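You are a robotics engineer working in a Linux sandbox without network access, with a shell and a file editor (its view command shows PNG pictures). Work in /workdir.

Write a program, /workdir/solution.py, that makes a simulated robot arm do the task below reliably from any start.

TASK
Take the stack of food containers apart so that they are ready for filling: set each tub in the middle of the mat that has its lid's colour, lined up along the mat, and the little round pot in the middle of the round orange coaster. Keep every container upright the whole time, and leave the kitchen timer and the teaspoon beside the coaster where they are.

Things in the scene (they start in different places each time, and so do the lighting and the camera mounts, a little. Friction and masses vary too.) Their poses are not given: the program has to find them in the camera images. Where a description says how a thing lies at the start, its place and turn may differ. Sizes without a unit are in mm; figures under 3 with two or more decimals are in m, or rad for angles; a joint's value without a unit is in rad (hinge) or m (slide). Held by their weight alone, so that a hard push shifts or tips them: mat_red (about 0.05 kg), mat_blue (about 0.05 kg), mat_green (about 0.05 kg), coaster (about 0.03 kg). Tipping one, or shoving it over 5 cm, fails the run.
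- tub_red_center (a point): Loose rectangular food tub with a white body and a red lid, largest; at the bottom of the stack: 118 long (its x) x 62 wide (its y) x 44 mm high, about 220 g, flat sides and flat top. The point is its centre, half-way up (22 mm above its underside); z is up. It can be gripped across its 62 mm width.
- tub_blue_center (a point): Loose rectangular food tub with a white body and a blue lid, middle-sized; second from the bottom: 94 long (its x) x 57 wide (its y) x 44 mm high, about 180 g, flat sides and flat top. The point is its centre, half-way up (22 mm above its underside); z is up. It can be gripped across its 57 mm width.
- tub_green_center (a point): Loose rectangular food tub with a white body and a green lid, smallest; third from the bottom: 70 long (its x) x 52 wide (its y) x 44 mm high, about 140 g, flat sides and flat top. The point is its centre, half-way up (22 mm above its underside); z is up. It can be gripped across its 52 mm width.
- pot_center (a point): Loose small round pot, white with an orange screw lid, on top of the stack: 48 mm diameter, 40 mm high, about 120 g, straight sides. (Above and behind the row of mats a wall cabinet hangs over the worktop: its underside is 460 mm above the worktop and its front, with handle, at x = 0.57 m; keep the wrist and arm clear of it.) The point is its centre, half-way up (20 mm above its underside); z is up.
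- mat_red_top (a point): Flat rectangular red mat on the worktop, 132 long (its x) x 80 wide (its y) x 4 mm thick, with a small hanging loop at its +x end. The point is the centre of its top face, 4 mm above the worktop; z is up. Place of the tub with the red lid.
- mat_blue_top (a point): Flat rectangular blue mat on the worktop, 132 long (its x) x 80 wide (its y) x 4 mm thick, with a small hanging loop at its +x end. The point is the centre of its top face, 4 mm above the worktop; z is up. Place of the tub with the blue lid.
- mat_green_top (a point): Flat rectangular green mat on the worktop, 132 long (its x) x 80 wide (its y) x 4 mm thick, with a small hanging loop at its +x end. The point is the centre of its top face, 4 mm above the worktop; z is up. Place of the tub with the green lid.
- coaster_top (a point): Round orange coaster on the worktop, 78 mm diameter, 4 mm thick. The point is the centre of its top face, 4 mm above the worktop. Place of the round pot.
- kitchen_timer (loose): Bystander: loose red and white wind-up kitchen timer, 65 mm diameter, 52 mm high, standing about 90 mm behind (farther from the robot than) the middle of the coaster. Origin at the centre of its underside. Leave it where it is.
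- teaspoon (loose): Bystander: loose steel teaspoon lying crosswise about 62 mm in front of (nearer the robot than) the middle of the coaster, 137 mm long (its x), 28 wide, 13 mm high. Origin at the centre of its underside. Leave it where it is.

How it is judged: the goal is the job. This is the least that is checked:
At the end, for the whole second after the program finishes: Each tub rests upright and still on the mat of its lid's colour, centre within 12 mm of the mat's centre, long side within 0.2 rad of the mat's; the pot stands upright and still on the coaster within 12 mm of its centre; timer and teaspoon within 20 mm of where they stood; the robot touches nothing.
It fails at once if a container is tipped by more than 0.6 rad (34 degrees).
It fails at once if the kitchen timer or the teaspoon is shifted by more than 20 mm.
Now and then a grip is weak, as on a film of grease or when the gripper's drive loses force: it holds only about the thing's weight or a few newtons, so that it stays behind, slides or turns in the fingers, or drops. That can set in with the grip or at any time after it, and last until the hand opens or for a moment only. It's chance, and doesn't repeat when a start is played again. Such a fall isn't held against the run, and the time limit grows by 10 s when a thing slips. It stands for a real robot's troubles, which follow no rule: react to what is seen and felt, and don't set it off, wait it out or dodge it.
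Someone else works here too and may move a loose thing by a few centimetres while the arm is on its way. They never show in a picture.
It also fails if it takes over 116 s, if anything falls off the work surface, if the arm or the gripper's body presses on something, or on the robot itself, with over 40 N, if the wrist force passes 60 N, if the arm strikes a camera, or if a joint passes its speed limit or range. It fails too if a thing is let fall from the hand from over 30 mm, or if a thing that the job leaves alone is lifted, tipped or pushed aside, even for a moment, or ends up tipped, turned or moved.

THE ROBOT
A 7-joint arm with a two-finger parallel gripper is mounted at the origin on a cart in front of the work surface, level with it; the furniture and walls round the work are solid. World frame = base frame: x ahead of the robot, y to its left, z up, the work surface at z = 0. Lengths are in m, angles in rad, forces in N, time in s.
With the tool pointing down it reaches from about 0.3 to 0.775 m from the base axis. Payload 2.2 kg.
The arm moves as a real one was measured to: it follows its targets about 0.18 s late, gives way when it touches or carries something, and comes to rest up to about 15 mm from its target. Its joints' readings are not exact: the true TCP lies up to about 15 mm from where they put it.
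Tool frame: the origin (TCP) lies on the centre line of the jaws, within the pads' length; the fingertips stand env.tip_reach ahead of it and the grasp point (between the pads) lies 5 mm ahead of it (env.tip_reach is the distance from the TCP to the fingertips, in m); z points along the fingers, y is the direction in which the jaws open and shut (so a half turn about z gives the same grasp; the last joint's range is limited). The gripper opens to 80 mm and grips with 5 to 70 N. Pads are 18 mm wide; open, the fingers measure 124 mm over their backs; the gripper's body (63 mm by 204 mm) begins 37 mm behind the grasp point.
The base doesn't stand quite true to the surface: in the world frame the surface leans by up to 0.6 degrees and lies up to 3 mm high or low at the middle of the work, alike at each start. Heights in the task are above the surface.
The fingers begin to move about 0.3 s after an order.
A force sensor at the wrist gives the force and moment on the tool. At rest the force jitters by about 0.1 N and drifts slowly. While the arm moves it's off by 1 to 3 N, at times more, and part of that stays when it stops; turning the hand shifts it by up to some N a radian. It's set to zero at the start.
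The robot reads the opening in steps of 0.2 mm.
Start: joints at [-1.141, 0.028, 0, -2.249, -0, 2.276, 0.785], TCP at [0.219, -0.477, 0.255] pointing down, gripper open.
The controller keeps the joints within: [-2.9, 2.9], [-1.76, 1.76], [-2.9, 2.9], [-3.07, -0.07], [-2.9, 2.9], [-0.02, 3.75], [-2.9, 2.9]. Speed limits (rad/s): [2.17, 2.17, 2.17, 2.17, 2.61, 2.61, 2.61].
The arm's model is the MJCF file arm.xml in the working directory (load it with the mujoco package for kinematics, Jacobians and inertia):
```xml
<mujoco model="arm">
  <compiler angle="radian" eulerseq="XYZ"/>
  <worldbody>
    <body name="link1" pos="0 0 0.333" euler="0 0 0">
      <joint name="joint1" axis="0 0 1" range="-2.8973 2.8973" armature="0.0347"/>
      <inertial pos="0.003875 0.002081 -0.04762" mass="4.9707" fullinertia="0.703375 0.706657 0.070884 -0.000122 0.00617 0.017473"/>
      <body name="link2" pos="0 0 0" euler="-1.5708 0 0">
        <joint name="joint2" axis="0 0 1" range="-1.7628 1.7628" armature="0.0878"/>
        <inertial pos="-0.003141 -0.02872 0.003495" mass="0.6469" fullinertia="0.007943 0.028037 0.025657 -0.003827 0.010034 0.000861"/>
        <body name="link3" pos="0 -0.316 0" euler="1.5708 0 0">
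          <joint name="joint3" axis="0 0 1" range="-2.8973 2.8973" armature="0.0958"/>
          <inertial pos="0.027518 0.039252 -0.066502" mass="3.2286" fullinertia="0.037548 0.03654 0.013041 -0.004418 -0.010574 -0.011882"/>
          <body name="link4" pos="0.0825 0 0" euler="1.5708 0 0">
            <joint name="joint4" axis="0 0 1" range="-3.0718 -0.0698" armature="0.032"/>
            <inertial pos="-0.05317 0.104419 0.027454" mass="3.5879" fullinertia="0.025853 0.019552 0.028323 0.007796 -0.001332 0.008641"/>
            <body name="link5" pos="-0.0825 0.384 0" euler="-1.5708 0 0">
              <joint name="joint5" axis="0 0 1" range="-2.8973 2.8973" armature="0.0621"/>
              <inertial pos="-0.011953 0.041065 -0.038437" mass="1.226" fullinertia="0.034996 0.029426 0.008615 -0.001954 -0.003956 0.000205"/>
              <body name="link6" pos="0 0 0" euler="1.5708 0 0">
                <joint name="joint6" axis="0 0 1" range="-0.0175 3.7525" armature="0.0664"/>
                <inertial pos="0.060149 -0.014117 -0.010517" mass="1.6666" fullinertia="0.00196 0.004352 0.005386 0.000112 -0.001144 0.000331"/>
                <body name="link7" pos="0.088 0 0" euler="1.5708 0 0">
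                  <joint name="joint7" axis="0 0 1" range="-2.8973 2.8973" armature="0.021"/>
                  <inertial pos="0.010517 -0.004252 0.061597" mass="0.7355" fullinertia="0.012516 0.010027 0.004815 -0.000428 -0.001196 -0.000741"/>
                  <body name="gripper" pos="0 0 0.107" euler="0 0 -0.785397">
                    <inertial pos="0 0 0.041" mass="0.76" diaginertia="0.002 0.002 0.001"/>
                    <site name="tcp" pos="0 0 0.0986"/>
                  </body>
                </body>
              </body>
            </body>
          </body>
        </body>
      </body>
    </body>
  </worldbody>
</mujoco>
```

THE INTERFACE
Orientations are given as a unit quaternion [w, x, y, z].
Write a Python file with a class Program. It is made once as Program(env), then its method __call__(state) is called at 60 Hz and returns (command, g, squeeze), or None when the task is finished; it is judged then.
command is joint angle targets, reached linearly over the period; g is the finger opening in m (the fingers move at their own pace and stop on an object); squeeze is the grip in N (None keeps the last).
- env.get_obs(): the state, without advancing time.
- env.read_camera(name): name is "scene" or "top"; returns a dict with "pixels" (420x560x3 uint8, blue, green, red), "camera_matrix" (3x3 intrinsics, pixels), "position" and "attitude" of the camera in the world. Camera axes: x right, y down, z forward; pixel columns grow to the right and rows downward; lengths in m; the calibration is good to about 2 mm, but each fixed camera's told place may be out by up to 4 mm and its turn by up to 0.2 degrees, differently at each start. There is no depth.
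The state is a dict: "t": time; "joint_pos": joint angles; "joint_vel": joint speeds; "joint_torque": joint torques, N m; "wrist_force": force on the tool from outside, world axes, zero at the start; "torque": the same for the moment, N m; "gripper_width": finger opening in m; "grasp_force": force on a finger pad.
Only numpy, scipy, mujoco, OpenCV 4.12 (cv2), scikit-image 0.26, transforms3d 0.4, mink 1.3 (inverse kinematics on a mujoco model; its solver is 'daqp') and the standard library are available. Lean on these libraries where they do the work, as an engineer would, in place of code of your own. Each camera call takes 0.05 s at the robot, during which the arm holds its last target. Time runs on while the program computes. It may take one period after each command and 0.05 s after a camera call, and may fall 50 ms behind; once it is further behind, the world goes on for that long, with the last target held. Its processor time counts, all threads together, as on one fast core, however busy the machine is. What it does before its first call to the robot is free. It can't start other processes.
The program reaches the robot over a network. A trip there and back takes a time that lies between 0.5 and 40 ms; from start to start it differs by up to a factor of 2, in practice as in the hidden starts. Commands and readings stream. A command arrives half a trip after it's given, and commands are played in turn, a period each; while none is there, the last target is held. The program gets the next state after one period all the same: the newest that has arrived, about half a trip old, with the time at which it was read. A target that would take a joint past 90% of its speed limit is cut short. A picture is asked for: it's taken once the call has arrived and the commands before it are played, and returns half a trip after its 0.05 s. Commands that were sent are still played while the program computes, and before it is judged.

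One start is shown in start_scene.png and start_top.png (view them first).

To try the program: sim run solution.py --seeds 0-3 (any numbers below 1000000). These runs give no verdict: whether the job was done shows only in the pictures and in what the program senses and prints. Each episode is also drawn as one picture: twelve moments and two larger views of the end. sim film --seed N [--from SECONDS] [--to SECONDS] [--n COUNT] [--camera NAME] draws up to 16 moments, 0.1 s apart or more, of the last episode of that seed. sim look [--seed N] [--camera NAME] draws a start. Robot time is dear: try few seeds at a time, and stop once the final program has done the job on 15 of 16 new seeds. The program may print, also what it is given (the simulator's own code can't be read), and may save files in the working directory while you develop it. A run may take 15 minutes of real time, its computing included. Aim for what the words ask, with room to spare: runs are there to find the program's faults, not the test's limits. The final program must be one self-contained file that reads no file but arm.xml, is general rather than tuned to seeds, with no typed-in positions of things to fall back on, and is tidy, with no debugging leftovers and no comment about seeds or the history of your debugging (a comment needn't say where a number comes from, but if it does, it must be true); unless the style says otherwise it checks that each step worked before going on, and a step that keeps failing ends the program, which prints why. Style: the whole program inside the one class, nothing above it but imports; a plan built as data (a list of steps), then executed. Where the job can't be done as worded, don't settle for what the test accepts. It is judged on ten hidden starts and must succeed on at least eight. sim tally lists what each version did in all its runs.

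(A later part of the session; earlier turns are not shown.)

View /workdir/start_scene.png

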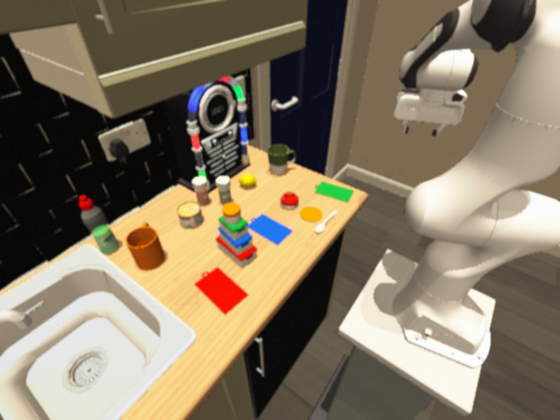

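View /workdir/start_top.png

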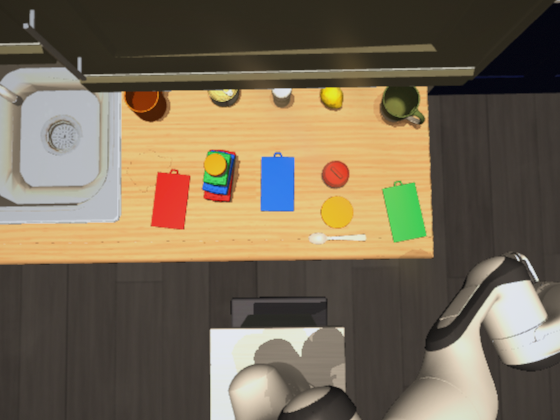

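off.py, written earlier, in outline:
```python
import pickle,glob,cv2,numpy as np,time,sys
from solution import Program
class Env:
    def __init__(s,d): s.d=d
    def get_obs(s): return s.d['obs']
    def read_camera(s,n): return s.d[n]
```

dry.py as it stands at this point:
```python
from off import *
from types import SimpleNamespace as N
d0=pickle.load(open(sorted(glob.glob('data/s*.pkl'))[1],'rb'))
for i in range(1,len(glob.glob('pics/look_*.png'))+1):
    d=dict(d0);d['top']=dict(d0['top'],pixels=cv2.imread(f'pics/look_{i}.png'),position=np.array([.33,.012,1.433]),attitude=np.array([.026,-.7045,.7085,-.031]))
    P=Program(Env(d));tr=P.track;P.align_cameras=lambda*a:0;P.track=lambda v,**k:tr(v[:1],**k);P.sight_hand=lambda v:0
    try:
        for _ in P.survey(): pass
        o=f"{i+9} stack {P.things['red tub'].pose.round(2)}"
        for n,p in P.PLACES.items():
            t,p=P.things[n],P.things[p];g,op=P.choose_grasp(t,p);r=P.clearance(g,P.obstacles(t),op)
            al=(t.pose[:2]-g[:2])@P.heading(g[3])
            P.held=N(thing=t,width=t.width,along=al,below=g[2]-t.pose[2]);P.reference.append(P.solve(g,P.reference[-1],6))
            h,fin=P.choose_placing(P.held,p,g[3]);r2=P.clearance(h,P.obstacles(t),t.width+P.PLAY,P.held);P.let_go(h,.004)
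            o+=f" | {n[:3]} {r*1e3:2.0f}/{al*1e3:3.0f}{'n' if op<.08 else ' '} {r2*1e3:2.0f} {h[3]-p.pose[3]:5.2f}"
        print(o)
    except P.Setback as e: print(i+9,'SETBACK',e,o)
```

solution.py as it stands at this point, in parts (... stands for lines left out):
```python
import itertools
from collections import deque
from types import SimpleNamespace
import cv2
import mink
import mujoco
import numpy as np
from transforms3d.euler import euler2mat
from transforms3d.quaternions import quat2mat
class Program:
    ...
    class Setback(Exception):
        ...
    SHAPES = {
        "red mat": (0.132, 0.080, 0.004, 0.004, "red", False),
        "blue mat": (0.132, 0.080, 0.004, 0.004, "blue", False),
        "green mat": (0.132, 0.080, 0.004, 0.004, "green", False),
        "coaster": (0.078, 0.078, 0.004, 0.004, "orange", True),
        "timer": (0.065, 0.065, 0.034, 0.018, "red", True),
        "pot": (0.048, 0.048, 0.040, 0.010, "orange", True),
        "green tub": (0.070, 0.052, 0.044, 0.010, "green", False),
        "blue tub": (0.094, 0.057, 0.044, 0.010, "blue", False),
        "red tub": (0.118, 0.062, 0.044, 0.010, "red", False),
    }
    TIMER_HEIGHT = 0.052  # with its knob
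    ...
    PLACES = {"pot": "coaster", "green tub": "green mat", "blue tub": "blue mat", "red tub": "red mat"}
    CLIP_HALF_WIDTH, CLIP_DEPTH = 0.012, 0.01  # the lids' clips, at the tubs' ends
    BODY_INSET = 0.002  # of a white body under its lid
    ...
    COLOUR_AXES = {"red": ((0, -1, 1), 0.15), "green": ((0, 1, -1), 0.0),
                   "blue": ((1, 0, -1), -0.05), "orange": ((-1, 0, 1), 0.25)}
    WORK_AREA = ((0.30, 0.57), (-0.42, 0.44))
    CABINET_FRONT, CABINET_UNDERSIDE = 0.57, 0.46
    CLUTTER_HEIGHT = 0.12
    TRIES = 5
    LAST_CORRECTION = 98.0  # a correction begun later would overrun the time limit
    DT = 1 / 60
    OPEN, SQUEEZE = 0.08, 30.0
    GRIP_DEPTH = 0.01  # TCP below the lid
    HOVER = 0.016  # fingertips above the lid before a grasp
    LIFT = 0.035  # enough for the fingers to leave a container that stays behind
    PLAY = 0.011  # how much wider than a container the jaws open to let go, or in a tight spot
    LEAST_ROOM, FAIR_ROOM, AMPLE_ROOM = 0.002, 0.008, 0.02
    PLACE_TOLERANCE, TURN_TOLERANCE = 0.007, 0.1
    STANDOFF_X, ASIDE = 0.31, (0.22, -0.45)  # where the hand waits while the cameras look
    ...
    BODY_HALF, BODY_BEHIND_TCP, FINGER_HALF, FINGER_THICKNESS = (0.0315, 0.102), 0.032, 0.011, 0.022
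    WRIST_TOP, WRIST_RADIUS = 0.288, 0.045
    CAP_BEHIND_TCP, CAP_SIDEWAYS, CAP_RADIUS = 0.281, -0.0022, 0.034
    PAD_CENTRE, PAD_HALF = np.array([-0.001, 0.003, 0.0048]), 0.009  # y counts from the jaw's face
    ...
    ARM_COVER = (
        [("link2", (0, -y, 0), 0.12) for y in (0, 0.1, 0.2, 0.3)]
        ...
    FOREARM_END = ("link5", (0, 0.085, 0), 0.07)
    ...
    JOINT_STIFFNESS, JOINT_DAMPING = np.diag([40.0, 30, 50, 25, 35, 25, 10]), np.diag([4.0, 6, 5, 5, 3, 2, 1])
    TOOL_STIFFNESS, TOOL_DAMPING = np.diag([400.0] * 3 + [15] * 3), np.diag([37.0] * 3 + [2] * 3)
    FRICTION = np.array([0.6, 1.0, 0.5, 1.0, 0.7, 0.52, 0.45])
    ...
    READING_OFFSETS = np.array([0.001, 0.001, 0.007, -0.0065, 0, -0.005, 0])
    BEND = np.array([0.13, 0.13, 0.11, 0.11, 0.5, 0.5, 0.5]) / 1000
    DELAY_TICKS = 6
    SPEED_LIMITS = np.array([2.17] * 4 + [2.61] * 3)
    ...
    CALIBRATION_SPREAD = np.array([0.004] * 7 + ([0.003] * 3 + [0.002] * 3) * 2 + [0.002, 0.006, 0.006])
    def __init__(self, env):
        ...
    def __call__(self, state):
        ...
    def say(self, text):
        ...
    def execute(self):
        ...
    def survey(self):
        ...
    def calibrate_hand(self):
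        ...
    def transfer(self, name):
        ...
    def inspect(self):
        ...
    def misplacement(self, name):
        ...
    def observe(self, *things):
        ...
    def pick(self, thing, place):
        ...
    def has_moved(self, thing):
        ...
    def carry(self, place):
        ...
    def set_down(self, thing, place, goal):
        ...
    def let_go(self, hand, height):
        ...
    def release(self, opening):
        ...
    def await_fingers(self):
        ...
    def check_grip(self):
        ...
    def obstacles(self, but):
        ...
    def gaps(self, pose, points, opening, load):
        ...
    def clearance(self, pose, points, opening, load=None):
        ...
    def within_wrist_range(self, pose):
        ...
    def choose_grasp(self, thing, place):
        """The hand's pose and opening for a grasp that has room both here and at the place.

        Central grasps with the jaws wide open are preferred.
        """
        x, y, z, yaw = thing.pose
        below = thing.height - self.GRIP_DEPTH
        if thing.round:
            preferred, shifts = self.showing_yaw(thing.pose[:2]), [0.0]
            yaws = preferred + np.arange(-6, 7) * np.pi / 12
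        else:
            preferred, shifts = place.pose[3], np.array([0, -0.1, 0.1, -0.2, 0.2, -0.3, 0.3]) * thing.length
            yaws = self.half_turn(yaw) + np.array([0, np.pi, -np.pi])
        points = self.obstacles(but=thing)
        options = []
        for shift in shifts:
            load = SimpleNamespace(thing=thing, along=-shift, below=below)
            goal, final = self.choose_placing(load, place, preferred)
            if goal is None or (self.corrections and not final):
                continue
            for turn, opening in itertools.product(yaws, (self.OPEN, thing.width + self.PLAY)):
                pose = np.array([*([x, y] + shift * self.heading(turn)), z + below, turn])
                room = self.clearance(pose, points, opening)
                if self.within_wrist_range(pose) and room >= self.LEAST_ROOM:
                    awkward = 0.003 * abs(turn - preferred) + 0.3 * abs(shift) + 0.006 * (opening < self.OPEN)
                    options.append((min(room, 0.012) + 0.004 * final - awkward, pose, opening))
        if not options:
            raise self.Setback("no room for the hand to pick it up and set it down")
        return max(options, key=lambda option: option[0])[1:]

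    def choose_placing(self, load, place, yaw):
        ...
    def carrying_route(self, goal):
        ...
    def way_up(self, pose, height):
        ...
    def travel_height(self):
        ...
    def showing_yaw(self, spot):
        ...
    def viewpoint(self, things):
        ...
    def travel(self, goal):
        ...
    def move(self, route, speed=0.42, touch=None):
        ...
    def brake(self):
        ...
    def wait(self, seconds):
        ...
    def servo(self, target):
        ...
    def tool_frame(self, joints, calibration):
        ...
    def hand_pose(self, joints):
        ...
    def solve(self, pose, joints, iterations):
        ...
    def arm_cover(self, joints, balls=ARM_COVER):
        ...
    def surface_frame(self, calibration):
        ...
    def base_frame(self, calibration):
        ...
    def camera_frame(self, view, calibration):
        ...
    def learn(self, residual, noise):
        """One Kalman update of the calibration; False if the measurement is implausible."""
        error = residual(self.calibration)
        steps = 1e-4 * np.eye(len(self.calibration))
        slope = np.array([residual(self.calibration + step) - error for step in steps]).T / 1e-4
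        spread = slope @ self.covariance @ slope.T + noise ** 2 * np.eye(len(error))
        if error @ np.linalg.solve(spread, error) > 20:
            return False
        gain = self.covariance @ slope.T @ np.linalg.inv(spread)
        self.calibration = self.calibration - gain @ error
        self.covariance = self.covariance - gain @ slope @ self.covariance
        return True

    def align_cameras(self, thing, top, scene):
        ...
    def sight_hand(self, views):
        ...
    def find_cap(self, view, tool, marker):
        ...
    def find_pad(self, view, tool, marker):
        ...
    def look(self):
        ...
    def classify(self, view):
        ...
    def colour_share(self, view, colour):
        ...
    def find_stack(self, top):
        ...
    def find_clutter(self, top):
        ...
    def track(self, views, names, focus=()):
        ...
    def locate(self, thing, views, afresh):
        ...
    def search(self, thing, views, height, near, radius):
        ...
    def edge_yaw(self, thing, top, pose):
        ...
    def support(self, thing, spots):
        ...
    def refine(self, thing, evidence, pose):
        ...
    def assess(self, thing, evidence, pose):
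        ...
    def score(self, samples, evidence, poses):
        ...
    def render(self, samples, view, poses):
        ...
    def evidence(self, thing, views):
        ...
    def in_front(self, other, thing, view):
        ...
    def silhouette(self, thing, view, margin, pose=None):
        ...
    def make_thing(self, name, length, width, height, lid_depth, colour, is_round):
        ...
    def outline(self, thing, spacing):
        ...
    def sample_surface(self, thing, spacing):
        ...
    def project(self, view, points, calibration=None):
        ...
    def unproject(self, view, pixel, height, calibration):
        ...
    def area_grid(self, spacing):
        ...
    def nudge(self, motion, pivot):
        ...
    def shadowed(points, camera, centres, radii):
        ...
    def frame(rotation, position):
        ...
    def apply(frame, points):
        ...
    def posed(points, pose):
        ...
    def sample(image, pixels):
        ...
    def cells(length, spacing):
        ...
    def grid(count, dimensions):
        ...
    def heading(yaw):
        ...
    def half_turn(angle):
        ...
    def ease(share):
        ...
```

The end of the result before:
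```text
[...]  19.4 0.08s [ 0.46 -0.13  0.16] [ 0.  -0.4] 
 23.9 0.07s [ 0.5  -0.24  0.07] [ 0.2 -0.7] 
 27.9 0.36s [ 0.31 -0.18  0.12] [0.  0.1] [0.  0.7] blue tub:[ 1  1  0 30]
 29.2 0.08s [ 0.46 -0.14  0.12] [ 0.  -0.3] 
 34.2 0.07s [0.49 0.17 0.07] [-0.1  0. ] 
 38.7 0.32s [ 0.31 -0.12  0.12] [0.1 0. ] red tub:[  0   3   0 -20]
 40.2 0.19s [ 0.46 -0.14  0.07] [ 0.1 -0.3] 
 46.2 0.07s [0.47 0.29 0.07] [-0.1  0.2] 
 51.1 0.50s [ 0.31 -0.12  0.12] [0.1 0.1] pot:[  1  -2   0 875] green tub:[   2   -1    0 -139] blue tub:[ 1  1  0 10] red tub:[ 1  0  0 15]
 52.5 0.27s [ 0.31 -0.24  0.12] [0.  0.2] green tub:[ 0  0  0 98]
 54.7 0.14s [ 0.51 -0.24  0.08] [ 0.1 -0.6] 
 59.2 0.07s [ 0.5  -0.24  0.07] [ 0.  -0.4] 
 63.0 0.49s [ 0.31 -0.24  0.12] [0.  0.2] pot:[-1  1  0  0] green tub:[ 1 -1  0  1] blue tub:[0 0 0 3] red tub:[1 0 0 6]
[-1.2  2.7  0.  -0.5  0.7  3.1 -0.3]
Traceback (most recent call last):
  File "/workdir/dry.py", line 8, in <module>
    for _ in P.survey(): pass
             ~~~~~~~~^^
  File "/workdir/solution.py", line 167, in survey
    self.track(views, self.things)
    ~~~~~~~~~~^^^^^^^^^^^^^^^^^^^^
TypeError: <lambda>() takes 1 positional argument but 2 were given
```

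```bash
cd /workdir; sed -i 's/np.linalg.solve(spread, error) > 20/np.linalg.solve(spread, error) > 12/' solution.py
cat > dry.py <<'E'
from off import *
from types import SimpleNamespace as N
import io,contextlib
d0=pickle.load(open(sorted(glob.glob('data/s*.pkl'))[1],'rb'))
def plan(P):
    o='';P.corrections=0;todo=list(P.PLACES);worst=1;extra=0
    while todo:
        n=todo.pop(0);t,p=P.things[n],P.things[P.PLACES[n]];t0=time.process_time();g,op=P.choose_grasp(t,p);dt=time.process_time()-t0;r=P.clearance(g,P.obstacles(t),op)
        al=(t.pose[:2]-g[:2])@P.heading(g[3]);P.held=N(thing=t,width=t.width,along=al,below=g[2]-t.pose[2])
        h,fin=P.choose_placing(P.held,p,g[3]);r2=P.clearance(h,P.obstacles(t),t.width+P.PLAY,P.held);P.let_go(h,.004)
        o+=f" | {n[:3]} {r*1e3:2.0f}/{al*1e3:3.0f}{'n' if op<.08 else ' '} {r2*1e3:2.0f} {h[3]-g[3]:5.2f}{'' if fin else 'T'}"
        if not fin: todo.append(n)
        if n=='red tub': P.corrections=1
    return o+' %.2fs'%dt
def job(i):
    d=dict(d0);d['top']=dict(d0['top'],pixels=cv2.imread(f'pics/look_{i}.png'),position=np.array([.33,.012,1.433]),attitude=np.array([.026,-.7045,.7085,-.031]))
    P=Program(Env(d));tr=P.track;P.align_cameras=lambda*a:0;P.track=lambda v,*k:tr(v[:1],*k);P.sight_hand=lambda v:0
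    for _ in P.survey(): pass
    base={n:t.pose.copy() for n,t in P.things.items()};out=[f'{i+9}'+plan(P)];tot=bad=0
    for m in('red mat',):
      for k in range(8):
        for n,t in P.things.items(): t.pose=base[n].copy()
        t=P.things[m];t.pose[:2]+=.03*P.heading(k*np.pi/4);hull=lambda x:cv2.convexHull(np.float32(P.posed(x.rim,x.pose)[:,:2]*1e3))
        if any(cv2.intersectConvexConvex(hull(t),hull(x))[0]>0 for x in P.things.values() if x is not t): continue
        tot+=1
        try: plan(P)
        except P.Setback as e: bad+=1;P.held=None;out.append(f'    {m} dir {k}: {e}')
    return '\n'.join(out),tot,bad
from multiprocessing import Pool
with Pool(4) as p: R=p.map(job,range(1,37))
print('\n'.join(r[0] for r in R),sum(r[1] for r in R),sum(r[2] for r in R))
E
OMP_NUM_THREADS=1 python dry.py
```

```text
10 | pot 16/  0  16  0.31 | gre 20/  0  20  0.41 | blu 20/  0  20  0.42 | red 14/  0  18  0.07 0.03s
11 | pot 16/  0  20  0.25 | gre 20/  0  20  0.31 | blu 20/  0  20  0.06 | red 20/  0  18  0.09 0.03s
12 | pot 16/  0  20  0.26 | gre 20/  0  11 -0.16 | blu 20/  0  18 -0.29 | red 20/  0  20 -0.18 0.03s
13 | pot 16/  0  20 -0.06 | gre 20/  0  20  1.26 | blu 17/ 28  20  1.02 | red 17/ 35  20  1.23 0.04s
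14 | pot 16/  0  20 -0.01 | gre 20/  0  20 -1.07 | blu 11/ 19  20 -1.07 | red 10/ 24  18 -1.14 0.05s
15 | pot 16/  0  20  0.01 | gre 20/  0  10 -0.26 | blu 20/  0  20 -0.42 | red 18/  0  18 -0.49 0.04s
16 | pot 16/  0  20  0.33 | gre 20/  0  20  0.21 | blu 20/  0  20  0.23 | red 18/  0  20  0.05 0.03s
17 | pot 16/  0  20  0.07 | gre 20/  0  20 -0.41 | blu 20/  0  18 -0.16 | red 20/  0  20 -0.17 0.03s
18 | pot 16/  0  20 -0.08 | gre 20/  0  20 -1.43 | blu 20/  0  20 -1.12 | red 18/  0  18 -1.30 0.03s
19 | pot 16/  0  20  0.19 | gre 20/  0  20  0.08 | blu 20/  0  20  0.08 | red 20/  0  20 -0.10 0.03s
20 | pot 16/  0  20  0.16 | gre 20/  0  20 -0.90T | blu 16/  0  20  0.03 | red 17/  0  20 -0.17 | gre 20/  0  20  0.87 0.03s
21 | pot 16/  0  20 -0.05 | gre 20/  0  20  0.03T | blu 20/  0  20  1.35 | red 20/  0  20  1.31 | gre 20/  0  20 -1.57 0.03s
22 | pot 16/  0  20  0.26 | gre 20/  0  18  1.48 | blu 20/  0  20  1.50 | red 20/  0  20  1.40 0.03s
23 | pot 16/  0  20  0.23 | gre 20/  0  20  0.82T | blu 16/  0  20 -0.03 | red 12/  0  20 -0.20 | gre 20/  0  20 -0.87 0.02s
24 | pot 16/  0  20 -0.02 | gre 20/  0  20 -0.07 | blu 18/  0  20 -0.29 | red 20/  0  18 -0.18 0.03s
25 | pot 16/  0  16 -0.15 | gre 20/  0  20 -0.75 | blu 20/  0  18 -0.67 | red 20/  0  20 -0.86 0.02s
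26 | pot 16/  0  14 -0.20 | gre 20/  0  20 -0.26 | blu 20/  0  20 -0.27 | red 20/  0  20 -0.16 0.03s
27 | pot 16/  0  20  0.08 | gre 20/  0  20  0.26 | blu 20/  0  18  0.08 | red 20/  0  20  0.07 0.02s
28 | pot 16/  0  20  0.15 | gre 20/  0  20  0.50 | blu 20/  0  18  0.85 | red 20/  0  20  0.45 0.04s
29 | pot 16/  0  20  0.05 | gre 20/  0  18  0.15 | blu 20/  0  20  0.19 | red 14/  0  20  0.16 0.03s
30 | pot 16/  0  20  0.03 | gre 20/  0  20  0.01 | blu 20/  0  20 -0.28 | red 18/  0  18 -0.15 0.02s
31 | pot 16/  0  20  0.03 | gre 20/  0  20  0.30T | blu 20/  0  20 -0.69 | red 18/  0  20 -0.48 | gre 20/  0  18 -1.05 0.03s
32 | pot 16/  0  20  0.03 | gre 20/  0  20  0.10 | blu 20/  0  20  0.13 | red 20/  0  20 -0.06 0.03s
33 | pot 16/  0  20  0.38 | gre 20/  0  20 -0.08T | blu 20/  0  20  0.41 | red 20/  0  18  0.33 | gre 20/  0  20  0.52 0.04s
34 | pot 16/  0  20 -0.00 | gre 20/  0  20  0.14 | blu 20/  0  20  0.11 | red 20/  0  20 -0.21 0.02s
35 | pot 16/  0  20  0.07 | gre 20/  0  18 -0.18 | blu 20/  0  20  0.21 | red 18/  0  20  0.32 0.02s
36 | pot 16/  0  20  0.31 | gre 20/  0  20 -0.80T | blu 20/  0  20  0.27 | red 18/  0  20  0.04 | gre 20/  0  20  0.87 0.04s
37 | pot 16/  0  14  1.24 | gre 20/  0  14 -0.12 | blu 17/  0  20 -0.23 | red 14/  0  20  0.07 0.03s
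38 | pot 16/  0  20  0.05 | gre 20/  0  12 -0.37 | blu 20/  0  20 -0.34 | red 18/  0  18 -0.28 0.03s
39 | pot 16/  0  14  0.91 | gre 20/  0  20 -0.03 | blu 20/  0  20 -0.15 | red 14/  0  20 -0.03 0.03s
40 | pot 16/  0  20 -0.06 | gre 20/  0  20 -0.03 | blu 20/  0  20 -0.05 | red 20/  0  20 -0.19 0.03s
41 | pot 16/  0  20  0.17 | gre 20/  0  20  0.60T | blu 20/  0  20 -0.12 | red 18/  0  20 -0.03 | gre 20/  0  20 -0.70 0.03s
42 | pot 16/  0  20  0.05 | gre 20/  0  18 -1.43 | blu 20/  0  20 -1.18 | red 20/  0  15 -1.17 0.03s
    red mat dir 1: no room for the hand to pick it up and set it down
43 | pot 16/  0  20 -0.00 | gre 20/  0  20 -0.15 | blu 20/  0  20 -0.10 | red 20/  0  20  0.06 0.02s
44 | pot 16/  0  20 -0.01 | gre 20/  0  20 -0.31T | blu 20/  0  18  0.77 | red 18/  0  20  0.93 | gre 20/  0  20  0.87 0.03s
45 | pot 16/  0  20  0.04 | gre 20/  0  20 -0.28 | blu 20/  0  20 -0.19 | red 18/  0  20 -0.08 0.03s 284 1
```

```bash
cd /workdir; python - <<'E'
s=open('solution.py').read()
a="                    awkward = 0.003 * abs(turn - preferred) + 0.3 * abs(shift) + 0.006 * (opening < self.OPEN)\n"
assert a in s
s=s.replace(a,"""                    awkward = (0.003 * abs(turn - preferred) + 0.15 * abs(shift) + 10 * shift ** 2
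                               + 0.006 * (opening < self.OPEN))
""")
open('solution.py','w').write(s)
E
OMP_NUM_THREADS=1 python dry.py | grep -E "^13|^14|dir|^45"; sed -n '/def choose_grasp/,$p' solution.py; awk 'length>120' solution.py; sim run solution.py --seeds 108,111
```

```text
13 | pot 16/  0  20 -0.06 | gre 20/  0  20  1.26 | blu  8/ 19  20  1.02 | red  5/ 24  20  1.23 0.02s
14 | pot 16/  0  20 -0.01 | gre 20/  0  20 -1.07 | blu 11/ 19  20 -1.07 | red 10/ 24  18 -1.14 0.03s
    red mat dir 1: no room for the hand to pick it up and set it down
45 | pot 16/  0  20  0.04 | gre 20/  0  20 -0.28 | blu 20/  0  20 -0.19 | red 18/  0  20 -0.08 0.03s 284 1
    def choose_grasp(self, thing, place):
        """The hand's pose and opening for a grasp that has room both here and at the place.

        Central grasps with the jaws wide open are preferred.
        """
        x, y, z, yaw = thing.pose
        below = thing.height - self.GRIP_DEPTH
        if thing.round:
            preferred, shifts = self.showing_yaw(thing.pose[:2]), [0.0]
            yaws = preferred + np.arange(-6, 7) * np.pi / 12
        else:
            preferred, shifts = place.pose[3], np.array([0, -0.1, 0.1, -0.2, 0.2, -0.3, 0.3]) * thing.length
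            yaws = self.half_turn(yaw) + np.array([0, np.pi, -np.pi])
        points = self.obstacles(but=thing)
        options = []
        for shift in shifts:
            load = SimpleNamespace(thing=thing, along=-shift, below=below)
            goal, final = self.choose_placing(load, place, preferred)
            if goal is None or (self.corrections and not final):
                continue
            for turn, opening in itertools.product(yaws, (self.OPEN, thing.width + self.PLAY)):
                pose = np.array([*([x, y] + shift * self.heading(turn)), z + below, turn])
                room = self.clearance(pose, points, opening)
                if self.within_wrist_range(pose) and room >= self.LEAST_ROOM:
                    awkward = (0.003 * abs(turn - preferred) + 0.15 * abs(shift) + 10 * shift ** 2
                               + 0.006 * (opening < self.OPEN))
                    options.append((min(room, 0.012) + 0.004 * final - awkward, pose, opening))
        if not options:
            raise self.Setback("no room for the hand to pick it up and set it down")
        return max(options, key=lambda option: option[0])[1:]

    def choose_placing(self, load, place, yaw):
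        """The hand's pose that puts the load on its place, and whether it can stay like that.

        If the rest of the stack leaves the hand no room to line a tub up, the tub is set
        down turned; the inspection then has it straightened. The pose is None if nothing fits.
        """
        thing, points = load.thing, self.obstacles(but=load.thing)
        # A tub that is still stacked was measured under cover, so it is given more room.
        stacked = any(other.pose[2] > 0.02 for other in self.things.values() if other is not thing)
        options = [(-np.inf, None, False)]
        for step in range(-18, 19):
            turn, lined_up = place.pose[3] + step * np.pi / 18, not thing.round and step % 18 == 0
            for aside in (0, -0.003, 0.003) if lined_up and not stacked else (0,):
                centre = place.pose[:2] - load.along * self.heading(turn) + aside * self.heading(turn + np.pi / 2)
                pose = np.array([*centre, place.pose[2] + place.height + load.below, turn])
                room = self.clearance(pose, points, thing.width + self.PLAY, load)
                if self.within_wrist_range(pose) and room >= self.LEAST_ROOM:
                    final = thing.round or (lined_up and (room >= self.FAIR_ROOM or not stacked))
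                    merit = min(room, 0.007) - 0.5 * abs(aside) if lined_up and final else room
                    options.append((final + merit - 0.003 * abs(turn - yaw), pose, final))
        return max(options, key=lambda option: option[0])[1:]

    def carrying_route(self, goal):
        """Waypoints along the straight line to the goal that clear everything on the way."""
        start = self.hand_pose(self.reference[-1])
        points = self.obstacles(but=self.held.thing)
        line = np.linspace(start, goal, 40)
        needed = []
        for pose in line:
            sideways, vertical = self.gaps(pose, points, self.held.width, self.held)
            needed.append(max(goal[2], pose[2] + 0.03 - vertical[sideways < 0.025].min(initial=1.0)))
        high = max(*needed, start[2])
        route = self.way_up(start, high) if high > start[2] + 0.012 else []
        clear = min(np.flatnonzero(np.array(needed) > needed[-1] + 0.05).max(initial=-1) + 1, len(line) - 1)
        if 0 < clear < len(line) * 0.6:
            route.append([*line[clear, :2], high, line[clear, 3]])
            high = max(needed[clear:])
        return route + [[*goal[:2], high, goal[3]], goal]

    def way_up(self, pose, height):
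        """Waypoints up to a height, first backing out from under the cabinet if need be."""
        raised = np.array([*pose[:2], height, pose[3]])
        overlap = pose[0] + self.WRIST_RADIUS + 0.008 - self.CABINET_FRONT
        if overlap <= 0 or height + self.WRIST_TOP < self.CABINET_UNDERSIDE - 0.004:
            return [raised]
        back = -overlap * np.array([1, np.clip(np.tan(pose[3]), -1, 1), 0, 0])
        eased = pose + [0, 0, 0.005, 0]
        return [eased, eased + back, raised + back]

    def travel_height(self):
        """High enough for the fingers to pass over everything, wherever a lost container lies."""
        tallest = max(thing.pose[2] + thing.height for thing in self.things.values() if not thing.lost)
        tallest += sum(thing.height for thing in self.things.values() if thing.lost)
        return max(tallest, 0.09) + self.env.tip_reach + self.HOVER

    def showing_yaw(self, spot):
        """The hand's yaw at which the scene camera best sees between the fingers."""
        ray = spot - self.scene_position[:2]
        return np.arctan2(ray[1], ray[0]) + 0.55

    def viewpoint(self, things):
        """A pose in front of the row from which the arm hides least of the things."""
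        here = self.hand_pose(self.reference[-1])
        points = np.vstack([self.posed(thing.rim, thing.pose) for thing in things])
        aim = points[:, 1].mean() if len(things) == 1 else here[1]
        spots = [(self.STANDOFF_X + max(0, 0.025 - abs(y) / 5), y) for y in np.arange(-0.36, 0.37, 0.06)]
        spots.append(self.ASIDE)
        options = []
        for x, y in spots:
            pose = np.array([x, y, self.travel_height(), np.clip(here[3], -0.5, 0.5)])
            centres, radii = self.arm_cover(self.solve(pose, self.reference[-1], 4))
            hidden = sum(self.shadowed(points, camera, centres, 0.8 * radii).mean()
                         for camera in (self.top_position, self.scene_position))
            options.append((hidden * len(things) + 0.6 * abs(y - aim) + 0.2 * abs(y - here[1]), pose))
        return min(options, key=lambda option: option[0])[1]

    # ------------------------------------------------------------------ motion

    def travel(self, goal):
        """Moves the empty hand over everything to the goal."""
        start, goal = self.hand_pose(self.reference[-1]), np.array(goal)
        height = self.travel_height()
        route = self.way_up(start, height) if start[2] < height - 0.006 else []
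        if goal[2] < height - 0.006:
            route.append([*goal[:2], height, goal[3]])
        yield from self.move(route + [goal])

    def move(self, route, speed=0.42, touch=None):
        """Follows waypoints with rounded corners; True if it stopped at a force of `touch`."""
        joints = self.reference[-1]
        start = previous = self.hand_pose(joints)
        legs, end, duration = [], 0.0, 0.0
        for waypoint in np.array(route):
            following = self.solve(waypoint, joints, 4)
            distance = np.linalg.norm(waypoint[:3] - previous[:3])
            turning = (abs(following - joints) / (0.6 * self.SPEED_LIMITS)).max()
            earlier, duration = duration, max(1.875 * max(distance / speed, turning), np.sqrt(4 * distance), 0.15)
            end += duration - 0.35 * min(earlier, duration)
            legs.append((end - duration, duration, waypoint - previous))
            joints, previous = following, waypoint

        rest = np.mean(self.forces, axis=0)
        for t in np.arange(self.DT, end + self.DT, self.DT):
            pose = start + sum(self.ease((t - begin) / length) * step for begin, length, step in legs)
            yield self.solve(pose, self.reference[-1], 1)
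            push = np.mean(list(self.forces)[-3:], axis=0) - rest
            if touch and push[2] > touch:
                self.reference.extend([np.array(self.state["joint_pos"])] * self.DELAY_TICKS)
                return True
            setback = self.check_grip()
            if setback is None and np.linalg.norm(push) > 15:
                setback = self.Setback("the hand bumped into something")
            if setback:
                yield from self.brake()
                raise setback
        return False

    def brake(self):
        step = self.reference[-1] - self.reference[-2]
        for share in np.linspace(1, 0, 12):
            yield self.reference[-1] + share * step

    def wait(self, seconds):
        for _ in range(round(seconds / self.DT)):
            yield self.reference[-1]

    def servo(self, target):
        """The command that makes the soft, sticky arm follow the target closely."""
        velocity = (target - self.reference[-1]) / self.DT
        acceleration = (target - 2 * self.reference[-2] + self.reference[-4]) / (2 * self.DT) ** 2
        self.reference.append(target)
        error = self.reference[0] - self.state["joint_pos"]

        self.data.qpos[:] = target
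        mujoco.mj_forward(self.model, self.data)
        jacobian, inertial = np.zeros((6, 7)), np.zeros(7)
        mujoco.mj_jacBody(self.model, self.data, jacobian[:3], jacobian[3:], self.model.body("gripper").id)
        mujoco.mj_mulM(self.model, self.data, inertial, np.clip(acceleration, -8, 8))
        stiffness = self.JOINT_STIFFNESS + jacobian.T @ self.TOOL_STIFFNESS @ jacobian
        damping = self.JOINT_DAMPING + jacobian.T @ self.TOOL_DAMPING @ jacobian

        calm = 1 / (1 + (abs(velocity).max() / 0.3) ** 2)
        self.integral += 2.0 * calm * self.DT * stiffness @ np.clip(error, -0.02, 0.02)
        self.integral = np.clip(self.integral, -3 * self.FRICTION, 3 * self.FRICTION)
        friction = self.FRICTION * np.tanh((velocity + 15 * error) / 0.03)
        command = target + np.linalg.solve(stiffness, inertial + damping @ velocity + friction + self.integral)
        reach = 0.8 * self.SPEED_LIMITS * self.DT
        self.command = self.command + np.clip(command - self.command, -reach, reach)
        return self.command

    # ------------------------------------------------------------------ kinematics

    def tool_frame(self, joints, calibration):
        """The tool's true frame in the work frame, for the given joint readings."""
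        self.data.qpos[:] = joints
        mujoco.mj_forward(self.model, self.data)
        self.data.qpos += self.READING_OFFSETS - self.BEND * self.data.qfrc_bias + calibration[:7]
        mujoco.mj_kinematics(self.model, self.data)
        site = self.data.site("tcp")
        return self.base_frame(calibration) @ self.frame(site.xmat.reshape(3, 3), site.xpos)

    def hand_pose(self, joints):
        yaw = joints[0] - joints[6] + np.pi / 4
        return np.append(self.tool_frame(joints, self.calibration)[:3, 3], yaw)

    def solve(self, pose, joints, iterations):
        """Joint readings that put the true TCP at the pose, starting from `joints`."""
        if iterations > 1:
            here = self.hand_pose(joints)
            swing = np.arctan2(pose[1], pose[0]) - np.arctan2(here[1], here[0])
            joints = joints + [swing, 0, 0, 0, 0, 0, swing + here[3] - pose[3]]
            joints = np.clip(joints, *self.model.jnt_range.T)
        down = mink.SO3.from_matrix(euler2mat(np.pi, 0, pose[3]))
        for _ in range(iterations):
            self.ik.update(joints)
            position = self.ik.data.site("tcp").xpos + pose[:3] - self.hand_pose(joints)[:3]
            self.tool_task.set_target(mink.SE3.from_rotation_and_translation(down, position))
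            joints = joints + mink.solve_ik(self.ik, [self.tool_task, self.posture_task], 1.0, "daqp",
                                            damping=1e-6, limits=self.ik_limits)
        return joints

    def arm_cover(self, joints, balls=ARM_COVER):
        self.tool_frame(joints, self.calibration)
        centres = [self.data.body(name).xpos + self.data.body(name).xmat.reshape(3, 3) @ centre
                   for name, centre, _ in balls]
        radii = np.array([radius for *_, radius in balls])
        return self.apply(self.base_frame(self.calibration), np.array(centres)), radii

    # ------------------------------------------------------------------ calibration

    def surface_frame(self, calibration):
        middle = np.array([np.mean(self.WORK_AREA[0]), 0, 0])
        return self.nudge([0, 0, calibration[19], *calibration[20:22], 0], middle)

    def base_frame(self, calibration):
        """The top camera is the reference, so its error appears as a shift of the base."""
        return self.surface_frame(calibration) @ self.nudge(calibration[7:13], self.top_position)

    def camera_frame(self, view, calibration):
        if view.name == "top":
            return self.surface_frame(calibration) @ view.frame
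        return self.base_frame(calibration) @ self.nudge(calibration[13:19], view.frame[:3, 3]) @ view.frame

    def learn(self, residual, noise):
        """One Kalman update of the calibration; False if the measurement is implausible."""
        error = residual(self.calibration)
        steps = 1e-4 * np.eye(len(self.calibration))
        slope = np.array([residual(self.calibration + step) - error for step in steps]).T / 1e-4
        spread = slope @ self.covariance @ slope.T + noise ** 2 * np.eye(len(error))
        if error @ np.linalg.solve(spread, error) > 12:
            return False
        gain = self.covariance @ slope.T @ np.linalg.inv(spread)
        self.calibration = self.calibration - gain @ error
        self.covariance = self.covariance - gain @ slope @ self.covariance
        return True

    def align_cameras(self, thing, top, scene):
        fit = self.refine(thing, self.evidence(thing, [scene]), thing.pose)
        if fit.match < 0.7 or fit.visible < 0.5:
            return
        height = thing.pose[2] + thing.height
        from_above = self.project(top, [*thing.pose[:2], height])
        from_side = self.project(scene, [*fit.pose[:2], height])
        self.learn(lambda c: self.project(scene, self.unproject(top, from_above, height, c), c) - from_side, 0.4)

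    def sight_hand(self, views):
        """Corrects the calibration by the wrist's cap and a pad; returns how many were seen."""
        top, scene = views
        joints, seen = top.joints, 0
        tool = self.tool_frame(joints, self.calibration)
        side = -np.sign((self.scene_position - tool[:3, 3]) @ tool[:3, 1])
< truncated lines 267-412 >
...       fit = max(filter(None, fits), key=lambda candidate: candidate.score, default=None)
        if fit is None or fit.match < 0.62 or fit.score <= 0:
            return False
        if afresh or fit.score - old.score > 40:
            thing.pose, thing.lost = fit.pose, False
            if thing.name in self.PLACES and not thing.round and self.misplacement(thing.name)[0] < 0.05:
                thing.pose[3] = self.edge_yaw(thing, views[0], thing.pose)
        return True

    def search(self, thing, views, height, near, radius):
        """The best fit within a radius, at the given height or, if None, on any support."""
        evidence = self.evidence(thing, views)
        spots = self.area_grid(0.008)
        spots = spots[np.linalg.norm(spots - near, axis=1) < radius]
        spots = np.c_[spots, self.support(thing, spots) if height is None else np.full(len(spots), height)]
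        top, hidden = evidence[0].view, evidence[0].hidden
        possible = cv2.dilate(top.colours[thing.colour] + hidden, np.ones((7, 7), np.uint8))
        likely = self.sample(possible, self.project(top, spots + [0, 0, thing.height])[None])[0] > 0
        yaws = [0.0] if thing.round else np.arange(-6, 6) * np.pi / 12
        poses = np.array([[*spot, yaw] for spot in spots[likely] for yaw in yaws])
        if not len(poses):
            return None
        scores = np.concatenate([self.score(thing.coarse, evidence, poses[i:i + 300])
                                 for i in range(0, len(poses), 300)])
        return self.refine(thing, evidence, poses[scores.argmax()])

    def edge_yaw(self, thing, top, pose):
        """A tub's yaw from the direction of the faint edges of its lid, seen from above.

        On a mat of the lid's colour these are a far better guide than the coloured patch.
        """
        mat = self.things[self.PLACES[thing.name]]
        mat_edge = cv2.morphologyEx(np.uint8(self.silhouette(mat, top, 1)), cv2.MORPH_GRADIENT, np.ones((5, 5)))
        region = self.silhouette(thing, top, 3, pose) & (mat_edge == 0) & ~top.arm
        shade = cv2.GaussianBlur(np.log(top.pixels.sum(2, dtype=np.float32) + 30), (0, 0), 1.0)
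        slopes = (cv2.Scharr(shade, -1, 1, 0) + 1j * cv2.Scharr(shade, -1, 0, 1))[region] / 32
        ends = self.project(top, self.posed(np.array([[0, 0, thing.height], [0.01, 0, thing.height]]), pose))
        angles = np.angle(slopes / complex(*(ends[1] - ends[0])))
        turn = np.angle(np.minimum(abs(slopes), 0.04) ** 2 @ np.exp(4j * angles)) / 4
        return pose[3] - turn

    def support(self, thing, spots):
        """The height of whatever else is on top at each spot."""
        heights = np.zeros(len(spots))
        for other in self.things.values():
            if other is not thing and not other.lost:
                local = (spots - other.pose[:2]) @ euler2mat(0, 0, other.pose[3])[:2, :2]
                inside = (abs(local) < [other.length / 2, other.width / 2]).all(1)
                heights = np.maximum(heights, inside * (other.pose[2] + other.height))
        return heights

    def refine(self, thing, evidence, pose):
        """Climbs from the pose to the nearest best fit."""
        moves = np.insert(self.grid(1, 3), 2, 0, axis=1) * [1, 1, 1, 2 / thing.length]
        moves = moves[moves[:, 3] == 0] if thing.round else moves
        moves = moves[np.argsort(abs(moves).sum(1))]
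        for step in (0.003, 0.0012, 0.0005):
            for _ in range(8):
                best = self.score(thing.fine, evidence, pose + step * moves).argmax()
                pose = pose + step * moves[best]
                if best == 0:
                    break
        return self.assess(thing, evidence, np.append(pose[:3], self.half_turn(pose[3])))

    def assess(self, thing, evidence, pose):
        """How much of the thing is in view at this pose, and how much of that looks right."""
        total = visible = right = 0.0
        for item in evidence:
            pixels, areas, lid = self.render(thing.fine, item.view, pose[None])
            shown = areas * (1 - self.sample(item.hidden, pixels))
            colour, white = (self.sample(item.view.shares[c], pixels) for c in (thing.colour, "white"))
            total += areas.sum()
            visible += shown.sum()
            right += (shown * np.where(lid, colour, white)).sum()
        return SimpleNamespace(pose=pose, score=self.score(thing.fine, evidence, pose[None])[0],
                               visible=visible / total, match=right / visible if visible > 10 else 1.0)

    def score(self, samples, evidence, poses):
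        """For each pose, the pixels that speak for the thing being there less those against."""
        total = 0.0
        for item in evidence:
            pixels, areas, lid = self.render(samples, item.view, poses)
            votes = self.sample(item.votes, pixels)
            total = total + (areas * np.where(lid, votes[..., 0], votes[..., 1])).sum(1)
        return total

    def render(self, samples, view, poses):
        """The surface samples' pixels for each pose, and the picture area that each covers."""
        camera = self.camera_frame(view, self.calibration)
        cos, sin = np.cos(poses[:, 3]), np.sin(poses[:, 3])
        turns = np.zeros((len(poses), 3, 3))
        turns[:, 0, 0], turns[:, 0, 1], turns[:, 1, 0], turns[:, 1, 1], turns[:, 2, 2] = cos, sin, -sin, cos, 1
        turns = turns @ camera[:3, :3]
        centres = (poses[:, None, :3] - camera[:3, 3]) @ camera[:3, :3]
        points = samples.points @ (turns @ view.matrix.T) + centres @ view.matrix.T
        facing = -(centres @ turns.transpose(0, 2, 1))[:, 0] @ samples.normals.T - samples.offsets
        areas = np.maximum(facing, 0) * samples.areas * view.matrix[0, 0] ** 2 / centres[..., 2] ** 3
        return points[..., :2] / points[..., 2:], areas, samples.lid

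    def evidence(self, thing, views):
        """Per view, each pixel's vote on being the thing's coloured or white part.

        Pixels hidden by the arm or by other things abstain, as do those whose colour
        another thing accounts for.
        """
        items = []
        for view in views:
            hidden = view.arm.copy()
            explained, covered = np.zeros_like(hidden), np.zeros_like(hidden)
            for other in self.things.values():
                if other is thing or other.pose is None or other.lost:
                    continue
                if self.held and other is self.held.thing:
                    hand = self.hand_pose(view.joints)
                    hidden |= self.silhouette(other, view, 7, hand - [0, 0, self.held.below, 0])
                elif self.in_front(other, thing, view):
                    hidden |= self.silhouette(other, view, 3)
                elif other.colour == thing.colour:
                    explained |= self.silhouette(other, view, 1)
                elif not other.flat:
                    covered |= self.silhouette(other, view, 1)
            explained &= ~covered
            share = view.shares[thing.colour]
            colour = np.where(explained, 0, 2 * share - 1)
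            # A thin white side blurs into the colour round it, so there colour counts less against it.
            white = np.where(explained, 1 - 1.4 * share, 2 * view.shares["white"] - 1)
            votes = cv2.GaussianBlur(cv2.merge([colour * ~hidden, white * ~hidden]), (5, 5), 0.8)
            items.append(SimpleNamespace(view=view, votes=votes, hidden=hidden.astype(np.float32)))
        return items

    def in_front(self, other, thing, view):
        if other.flat or thing.flat or thing.pose is None:
            return not other.flat
        rise = other.pose[2] - thing.pose[2]
        if abs(rise) > 0.02 and np.linalg.norm(other.pose[:2] - thing.pose[:2]) < 0.06 and not thing.lost:
            return rise > 0
        camera = view.frame[:2, 3]
        return not thing.lost and np.linalg.norm(other.pose[:2] - camera) < np.linalg.norm(thing.pose[:2] - camera)

    def silhouette(self, thing, view, margin, pose=None):
        corners = np.vstack([thing.rim, thing.rim * [1, 1, 0]])
        pixels = self.project(view, self.posed(corners, thing.pose if pose is None else pose))
        mask = np.zeros(view.value.shape, np.uint8)
        cv2.fillConvexPoly(mask, cv2.convexHull(np.round(8 * pixels).astype(np.int32)), 1, shift=3)
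        return cv2.dilate(mask, np.ones((margin, margin), np.uint8)) > 0

    def make_thing(self, name, length, width, height, lid_depth, colour, is_round):
        thing = SimpleNamespace(name=name, length=length, width=width, height=height, lid_depth=lid_depth,
                                colour=colour, round=is_round, flat=height < 0.01,
                                pose=None, doubted=None, lost=False)
        thing.fine, thing.coarse = self.sample_surface(thing, 0.003), self.sample_surface(thing, 0.009)
        rim = self.outline(thing, 0.005)[0]
        thing.rim = np.c_[rim, np.full(len(rim), height)]
        return thing

    def outline(self, thing, spacing):
        """Points round the thing's edge, their outward normals and the edge length of each."""
        if thing.round:
            angles, step = self.cells(2 * np.pi, spacing / (thing.width / 2))
            normals = np.c_[np.cos(angles), np.sin(angles)]
            return normals * thing.width / 2, normals, np.full(len(angles), step * thing.width / 2)
        size, rows = np.array([thing.length, thing.width]), []
        for normal in np.array([[1, 0], [-1, 0], [0, 1], [0, -1]]):
            along = abs(normal[::-1])
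            offsets, step = self.cells(size @ along, spacing)
            rows += [[*(normal * size / 2 + offset * along), *normal, step] for offset in offsets]
        rows = np.array(rows)
        return rows[:, :2], rows[:, 2:4], rows[:, 4]

    def sample_surface(self, thing, spacing):
        (xs, dx), (ys, dy) = self.cells(thing.length, spacing), self.cells(thing.width, spacing)
        rows = [[x, y, thing.height, 0, 0, 1, dx * dy] for x in xs for y in ys
                if not thing.round or np.hypot(x, y) < thing.width / 2]
        split = thing.height - thing.lid_depth
        for low, high in ((0, split), (split, thing.height)):
            if high > low:
                zs, dz = self.cells(high - low, spacing)
                rows += [[*point, z + (low + high) / 2, *normal, 0, step * dz]
                         for point, normal, step in zip(*self.outline(thing, spacing)) for z in zs]
        rows = np.array(rows)
        points, normals = rows[:, :3], rows[:, 3:6]
        clips = (abs(normals[:, 0]) == 1) & (abs(points[:, 1]) < self.CLIP_HALF_WIDTH) & (not thing.round)
        lid = points[:, 2] > split - clips * self.CLIP_DEPTH
        points = points - self.BODY_INSET * normals * ~lid[:, None]
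        return SimpleNamespace(points=points, normals=normals, offsets=(points * normals).sum(1),
                               areas=rows[:, 6], lid=lid)

    # ------------------------------------------------------------------ geometry

    def project(self, view, points, calibration=None):
        camera = self.camera_frame(view, self.calibration if calibration is None else calibration)
        rays = (points - camera[:3, 3]) @ camera[:3, :3] @ view.matrix.T
        return rays[..., :2] / rays[..., 2:]

    def unproject(self, view, pixel, height, calibration):
        camera = self.camera_frame(view, calibration)
        ray = camera[:3, :3] @ np.linalg.solve(view.matrix, [*pixel, 1])
        return camera[:3, 3] + ray * (height - camera[2, 3]) / ray[2]

    def area_grid(self, spacing):
        return np.array(list(itertools.product(*(np.arange(*span, spacing) for span in self.WORK_AREA))))

    def nudge(self, motion, pivot):
        """The rigid motion (shift, rotation vector) about a pivot."""
        rotation = cv2.Rodrigues(np.array(motion[3:], float))[0]
        return self.frame(rotation, pivot - rotation @ pivot + motion[:3])

    @staticmethod
    def shadowed(points, camera, centres, radii):
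        """For each point, whether the camera's line of sight passes through one of the balls."""
        rays, offsets = points - camera, centres - camera
        along = rays @ offsets.T / np.linalg.norm(rays, axis=1, keepdims=True)
        return ((offsets ** 2).sum(1) - along ** 2 < radii ** 2).any(1)

    @staticmethod
    def frame(rotation, position):
        matrix = np.eye(4)
        matrix[:3, :3], matrix[:3, 3] = rotation, position
        return matrix

    @staticmethod
    def apply(frame, points):
        return points @ frame[:3, :3].T + frame[:3, 3]

    @staticmethod
    def posed(points, pose):
        return points @ euler2mat(0, 0, pose[3]).T + pose[:3]

    @staticmethod
    def sample(image, pixels):
        return cv2.remap(image, pixels.astype(np.float32), None, cv2.INTER_LINEAR)

    @staticmethod
    def cells(length, spacing):
        """Centres of equal cells across a length centred on zero, and the cells' size."""
        count = max(1, round(length / spacing))
        return (np.arange(count) - (count - 1) / 2) * length / count, length / count

    @staticmethod
    def grid(count, dimensions):
        return np.array(list(itertools.product(range(-count, count + 1), repeat=dimensions)), float)

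    @staticmethod
    def heading(yaw):
        return np.array([np.cos(yaw), np.sin(yaw)])

    @staticmethod
    def half_turn(angle):
        return (angle + np.pi / 2) % np.pi - np.pi / 2

    @staticmethod
    def ease(share):
        share = min(max(share, 0.0), 1.0)
        return share ** 3 * (10 - 15 * share + 6 * share ** 2)
seed 108: ran (55.62 s, 1.68 s of it while the program computed)
  peaks (forces smoothed over 0.04 s; joint_speed as a share of its limit): {'wrist_N': 9.19, 'joint_speed': 0.56}; upsets: ['mat_red was moved 27 mm at 10.8 s']
  printed:
    [ 14.3 s] pot set down
    [ 19.4 s] the red mat is not where it was
    [ 27.6 s] green tub set down
    [ 38.7 s] blue tub set down
    [ 51.2 s] red tub set down
    [ 53.9 s] pot off by 0.5 mm, 0.00 rad; green tub off by 1.2 mm, 0.01 rad; blue tub off by 0.8 mm, 0.03 rad; red tub off by 2.9 mm, 0.01 rad
    [ 53.9 s] done: every container is in its place
seed 111: ran (59.7 s, 2.26 s of it while the program computed)
  peaks (forces smoothed over 0.04 s; joint_speed as a share of its limit): {'wrist_N': 7.83, 'joint_speed': 0.64}
  printed:
    [ 11.0 s] pot set down
    [ 20.9 s] green tub set down
    [ 31.1 s] blue tub set down
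    [ 43.0 s] red tub set down
    [ 46.4 s] pot off by 1.8 mm, 0.00 rad; green tub off by 2.1 mm, 1.16 rad; blue tub off by 1.5 mm, 0.02 rad; red tub off by 0.5 mm, 0.03 rad
    [ 55.8 s] green tub set down
    [ 58.0 s] pot off by 1.0 mm, 0.00 rad; green tub off by 2.4 mm, 0.04 rad; blue tub off by 1.5 mm, 0.02 rad; red tub off by 0.7 mm, 0.04 rad
    [ 58.0 s] done: every container is in its place
seed 108 drawn, picture: /workdir/pics/film_40_108.png
seed 111 drawn, picture: /workdir/pics/film_40_111.png
2 run
```

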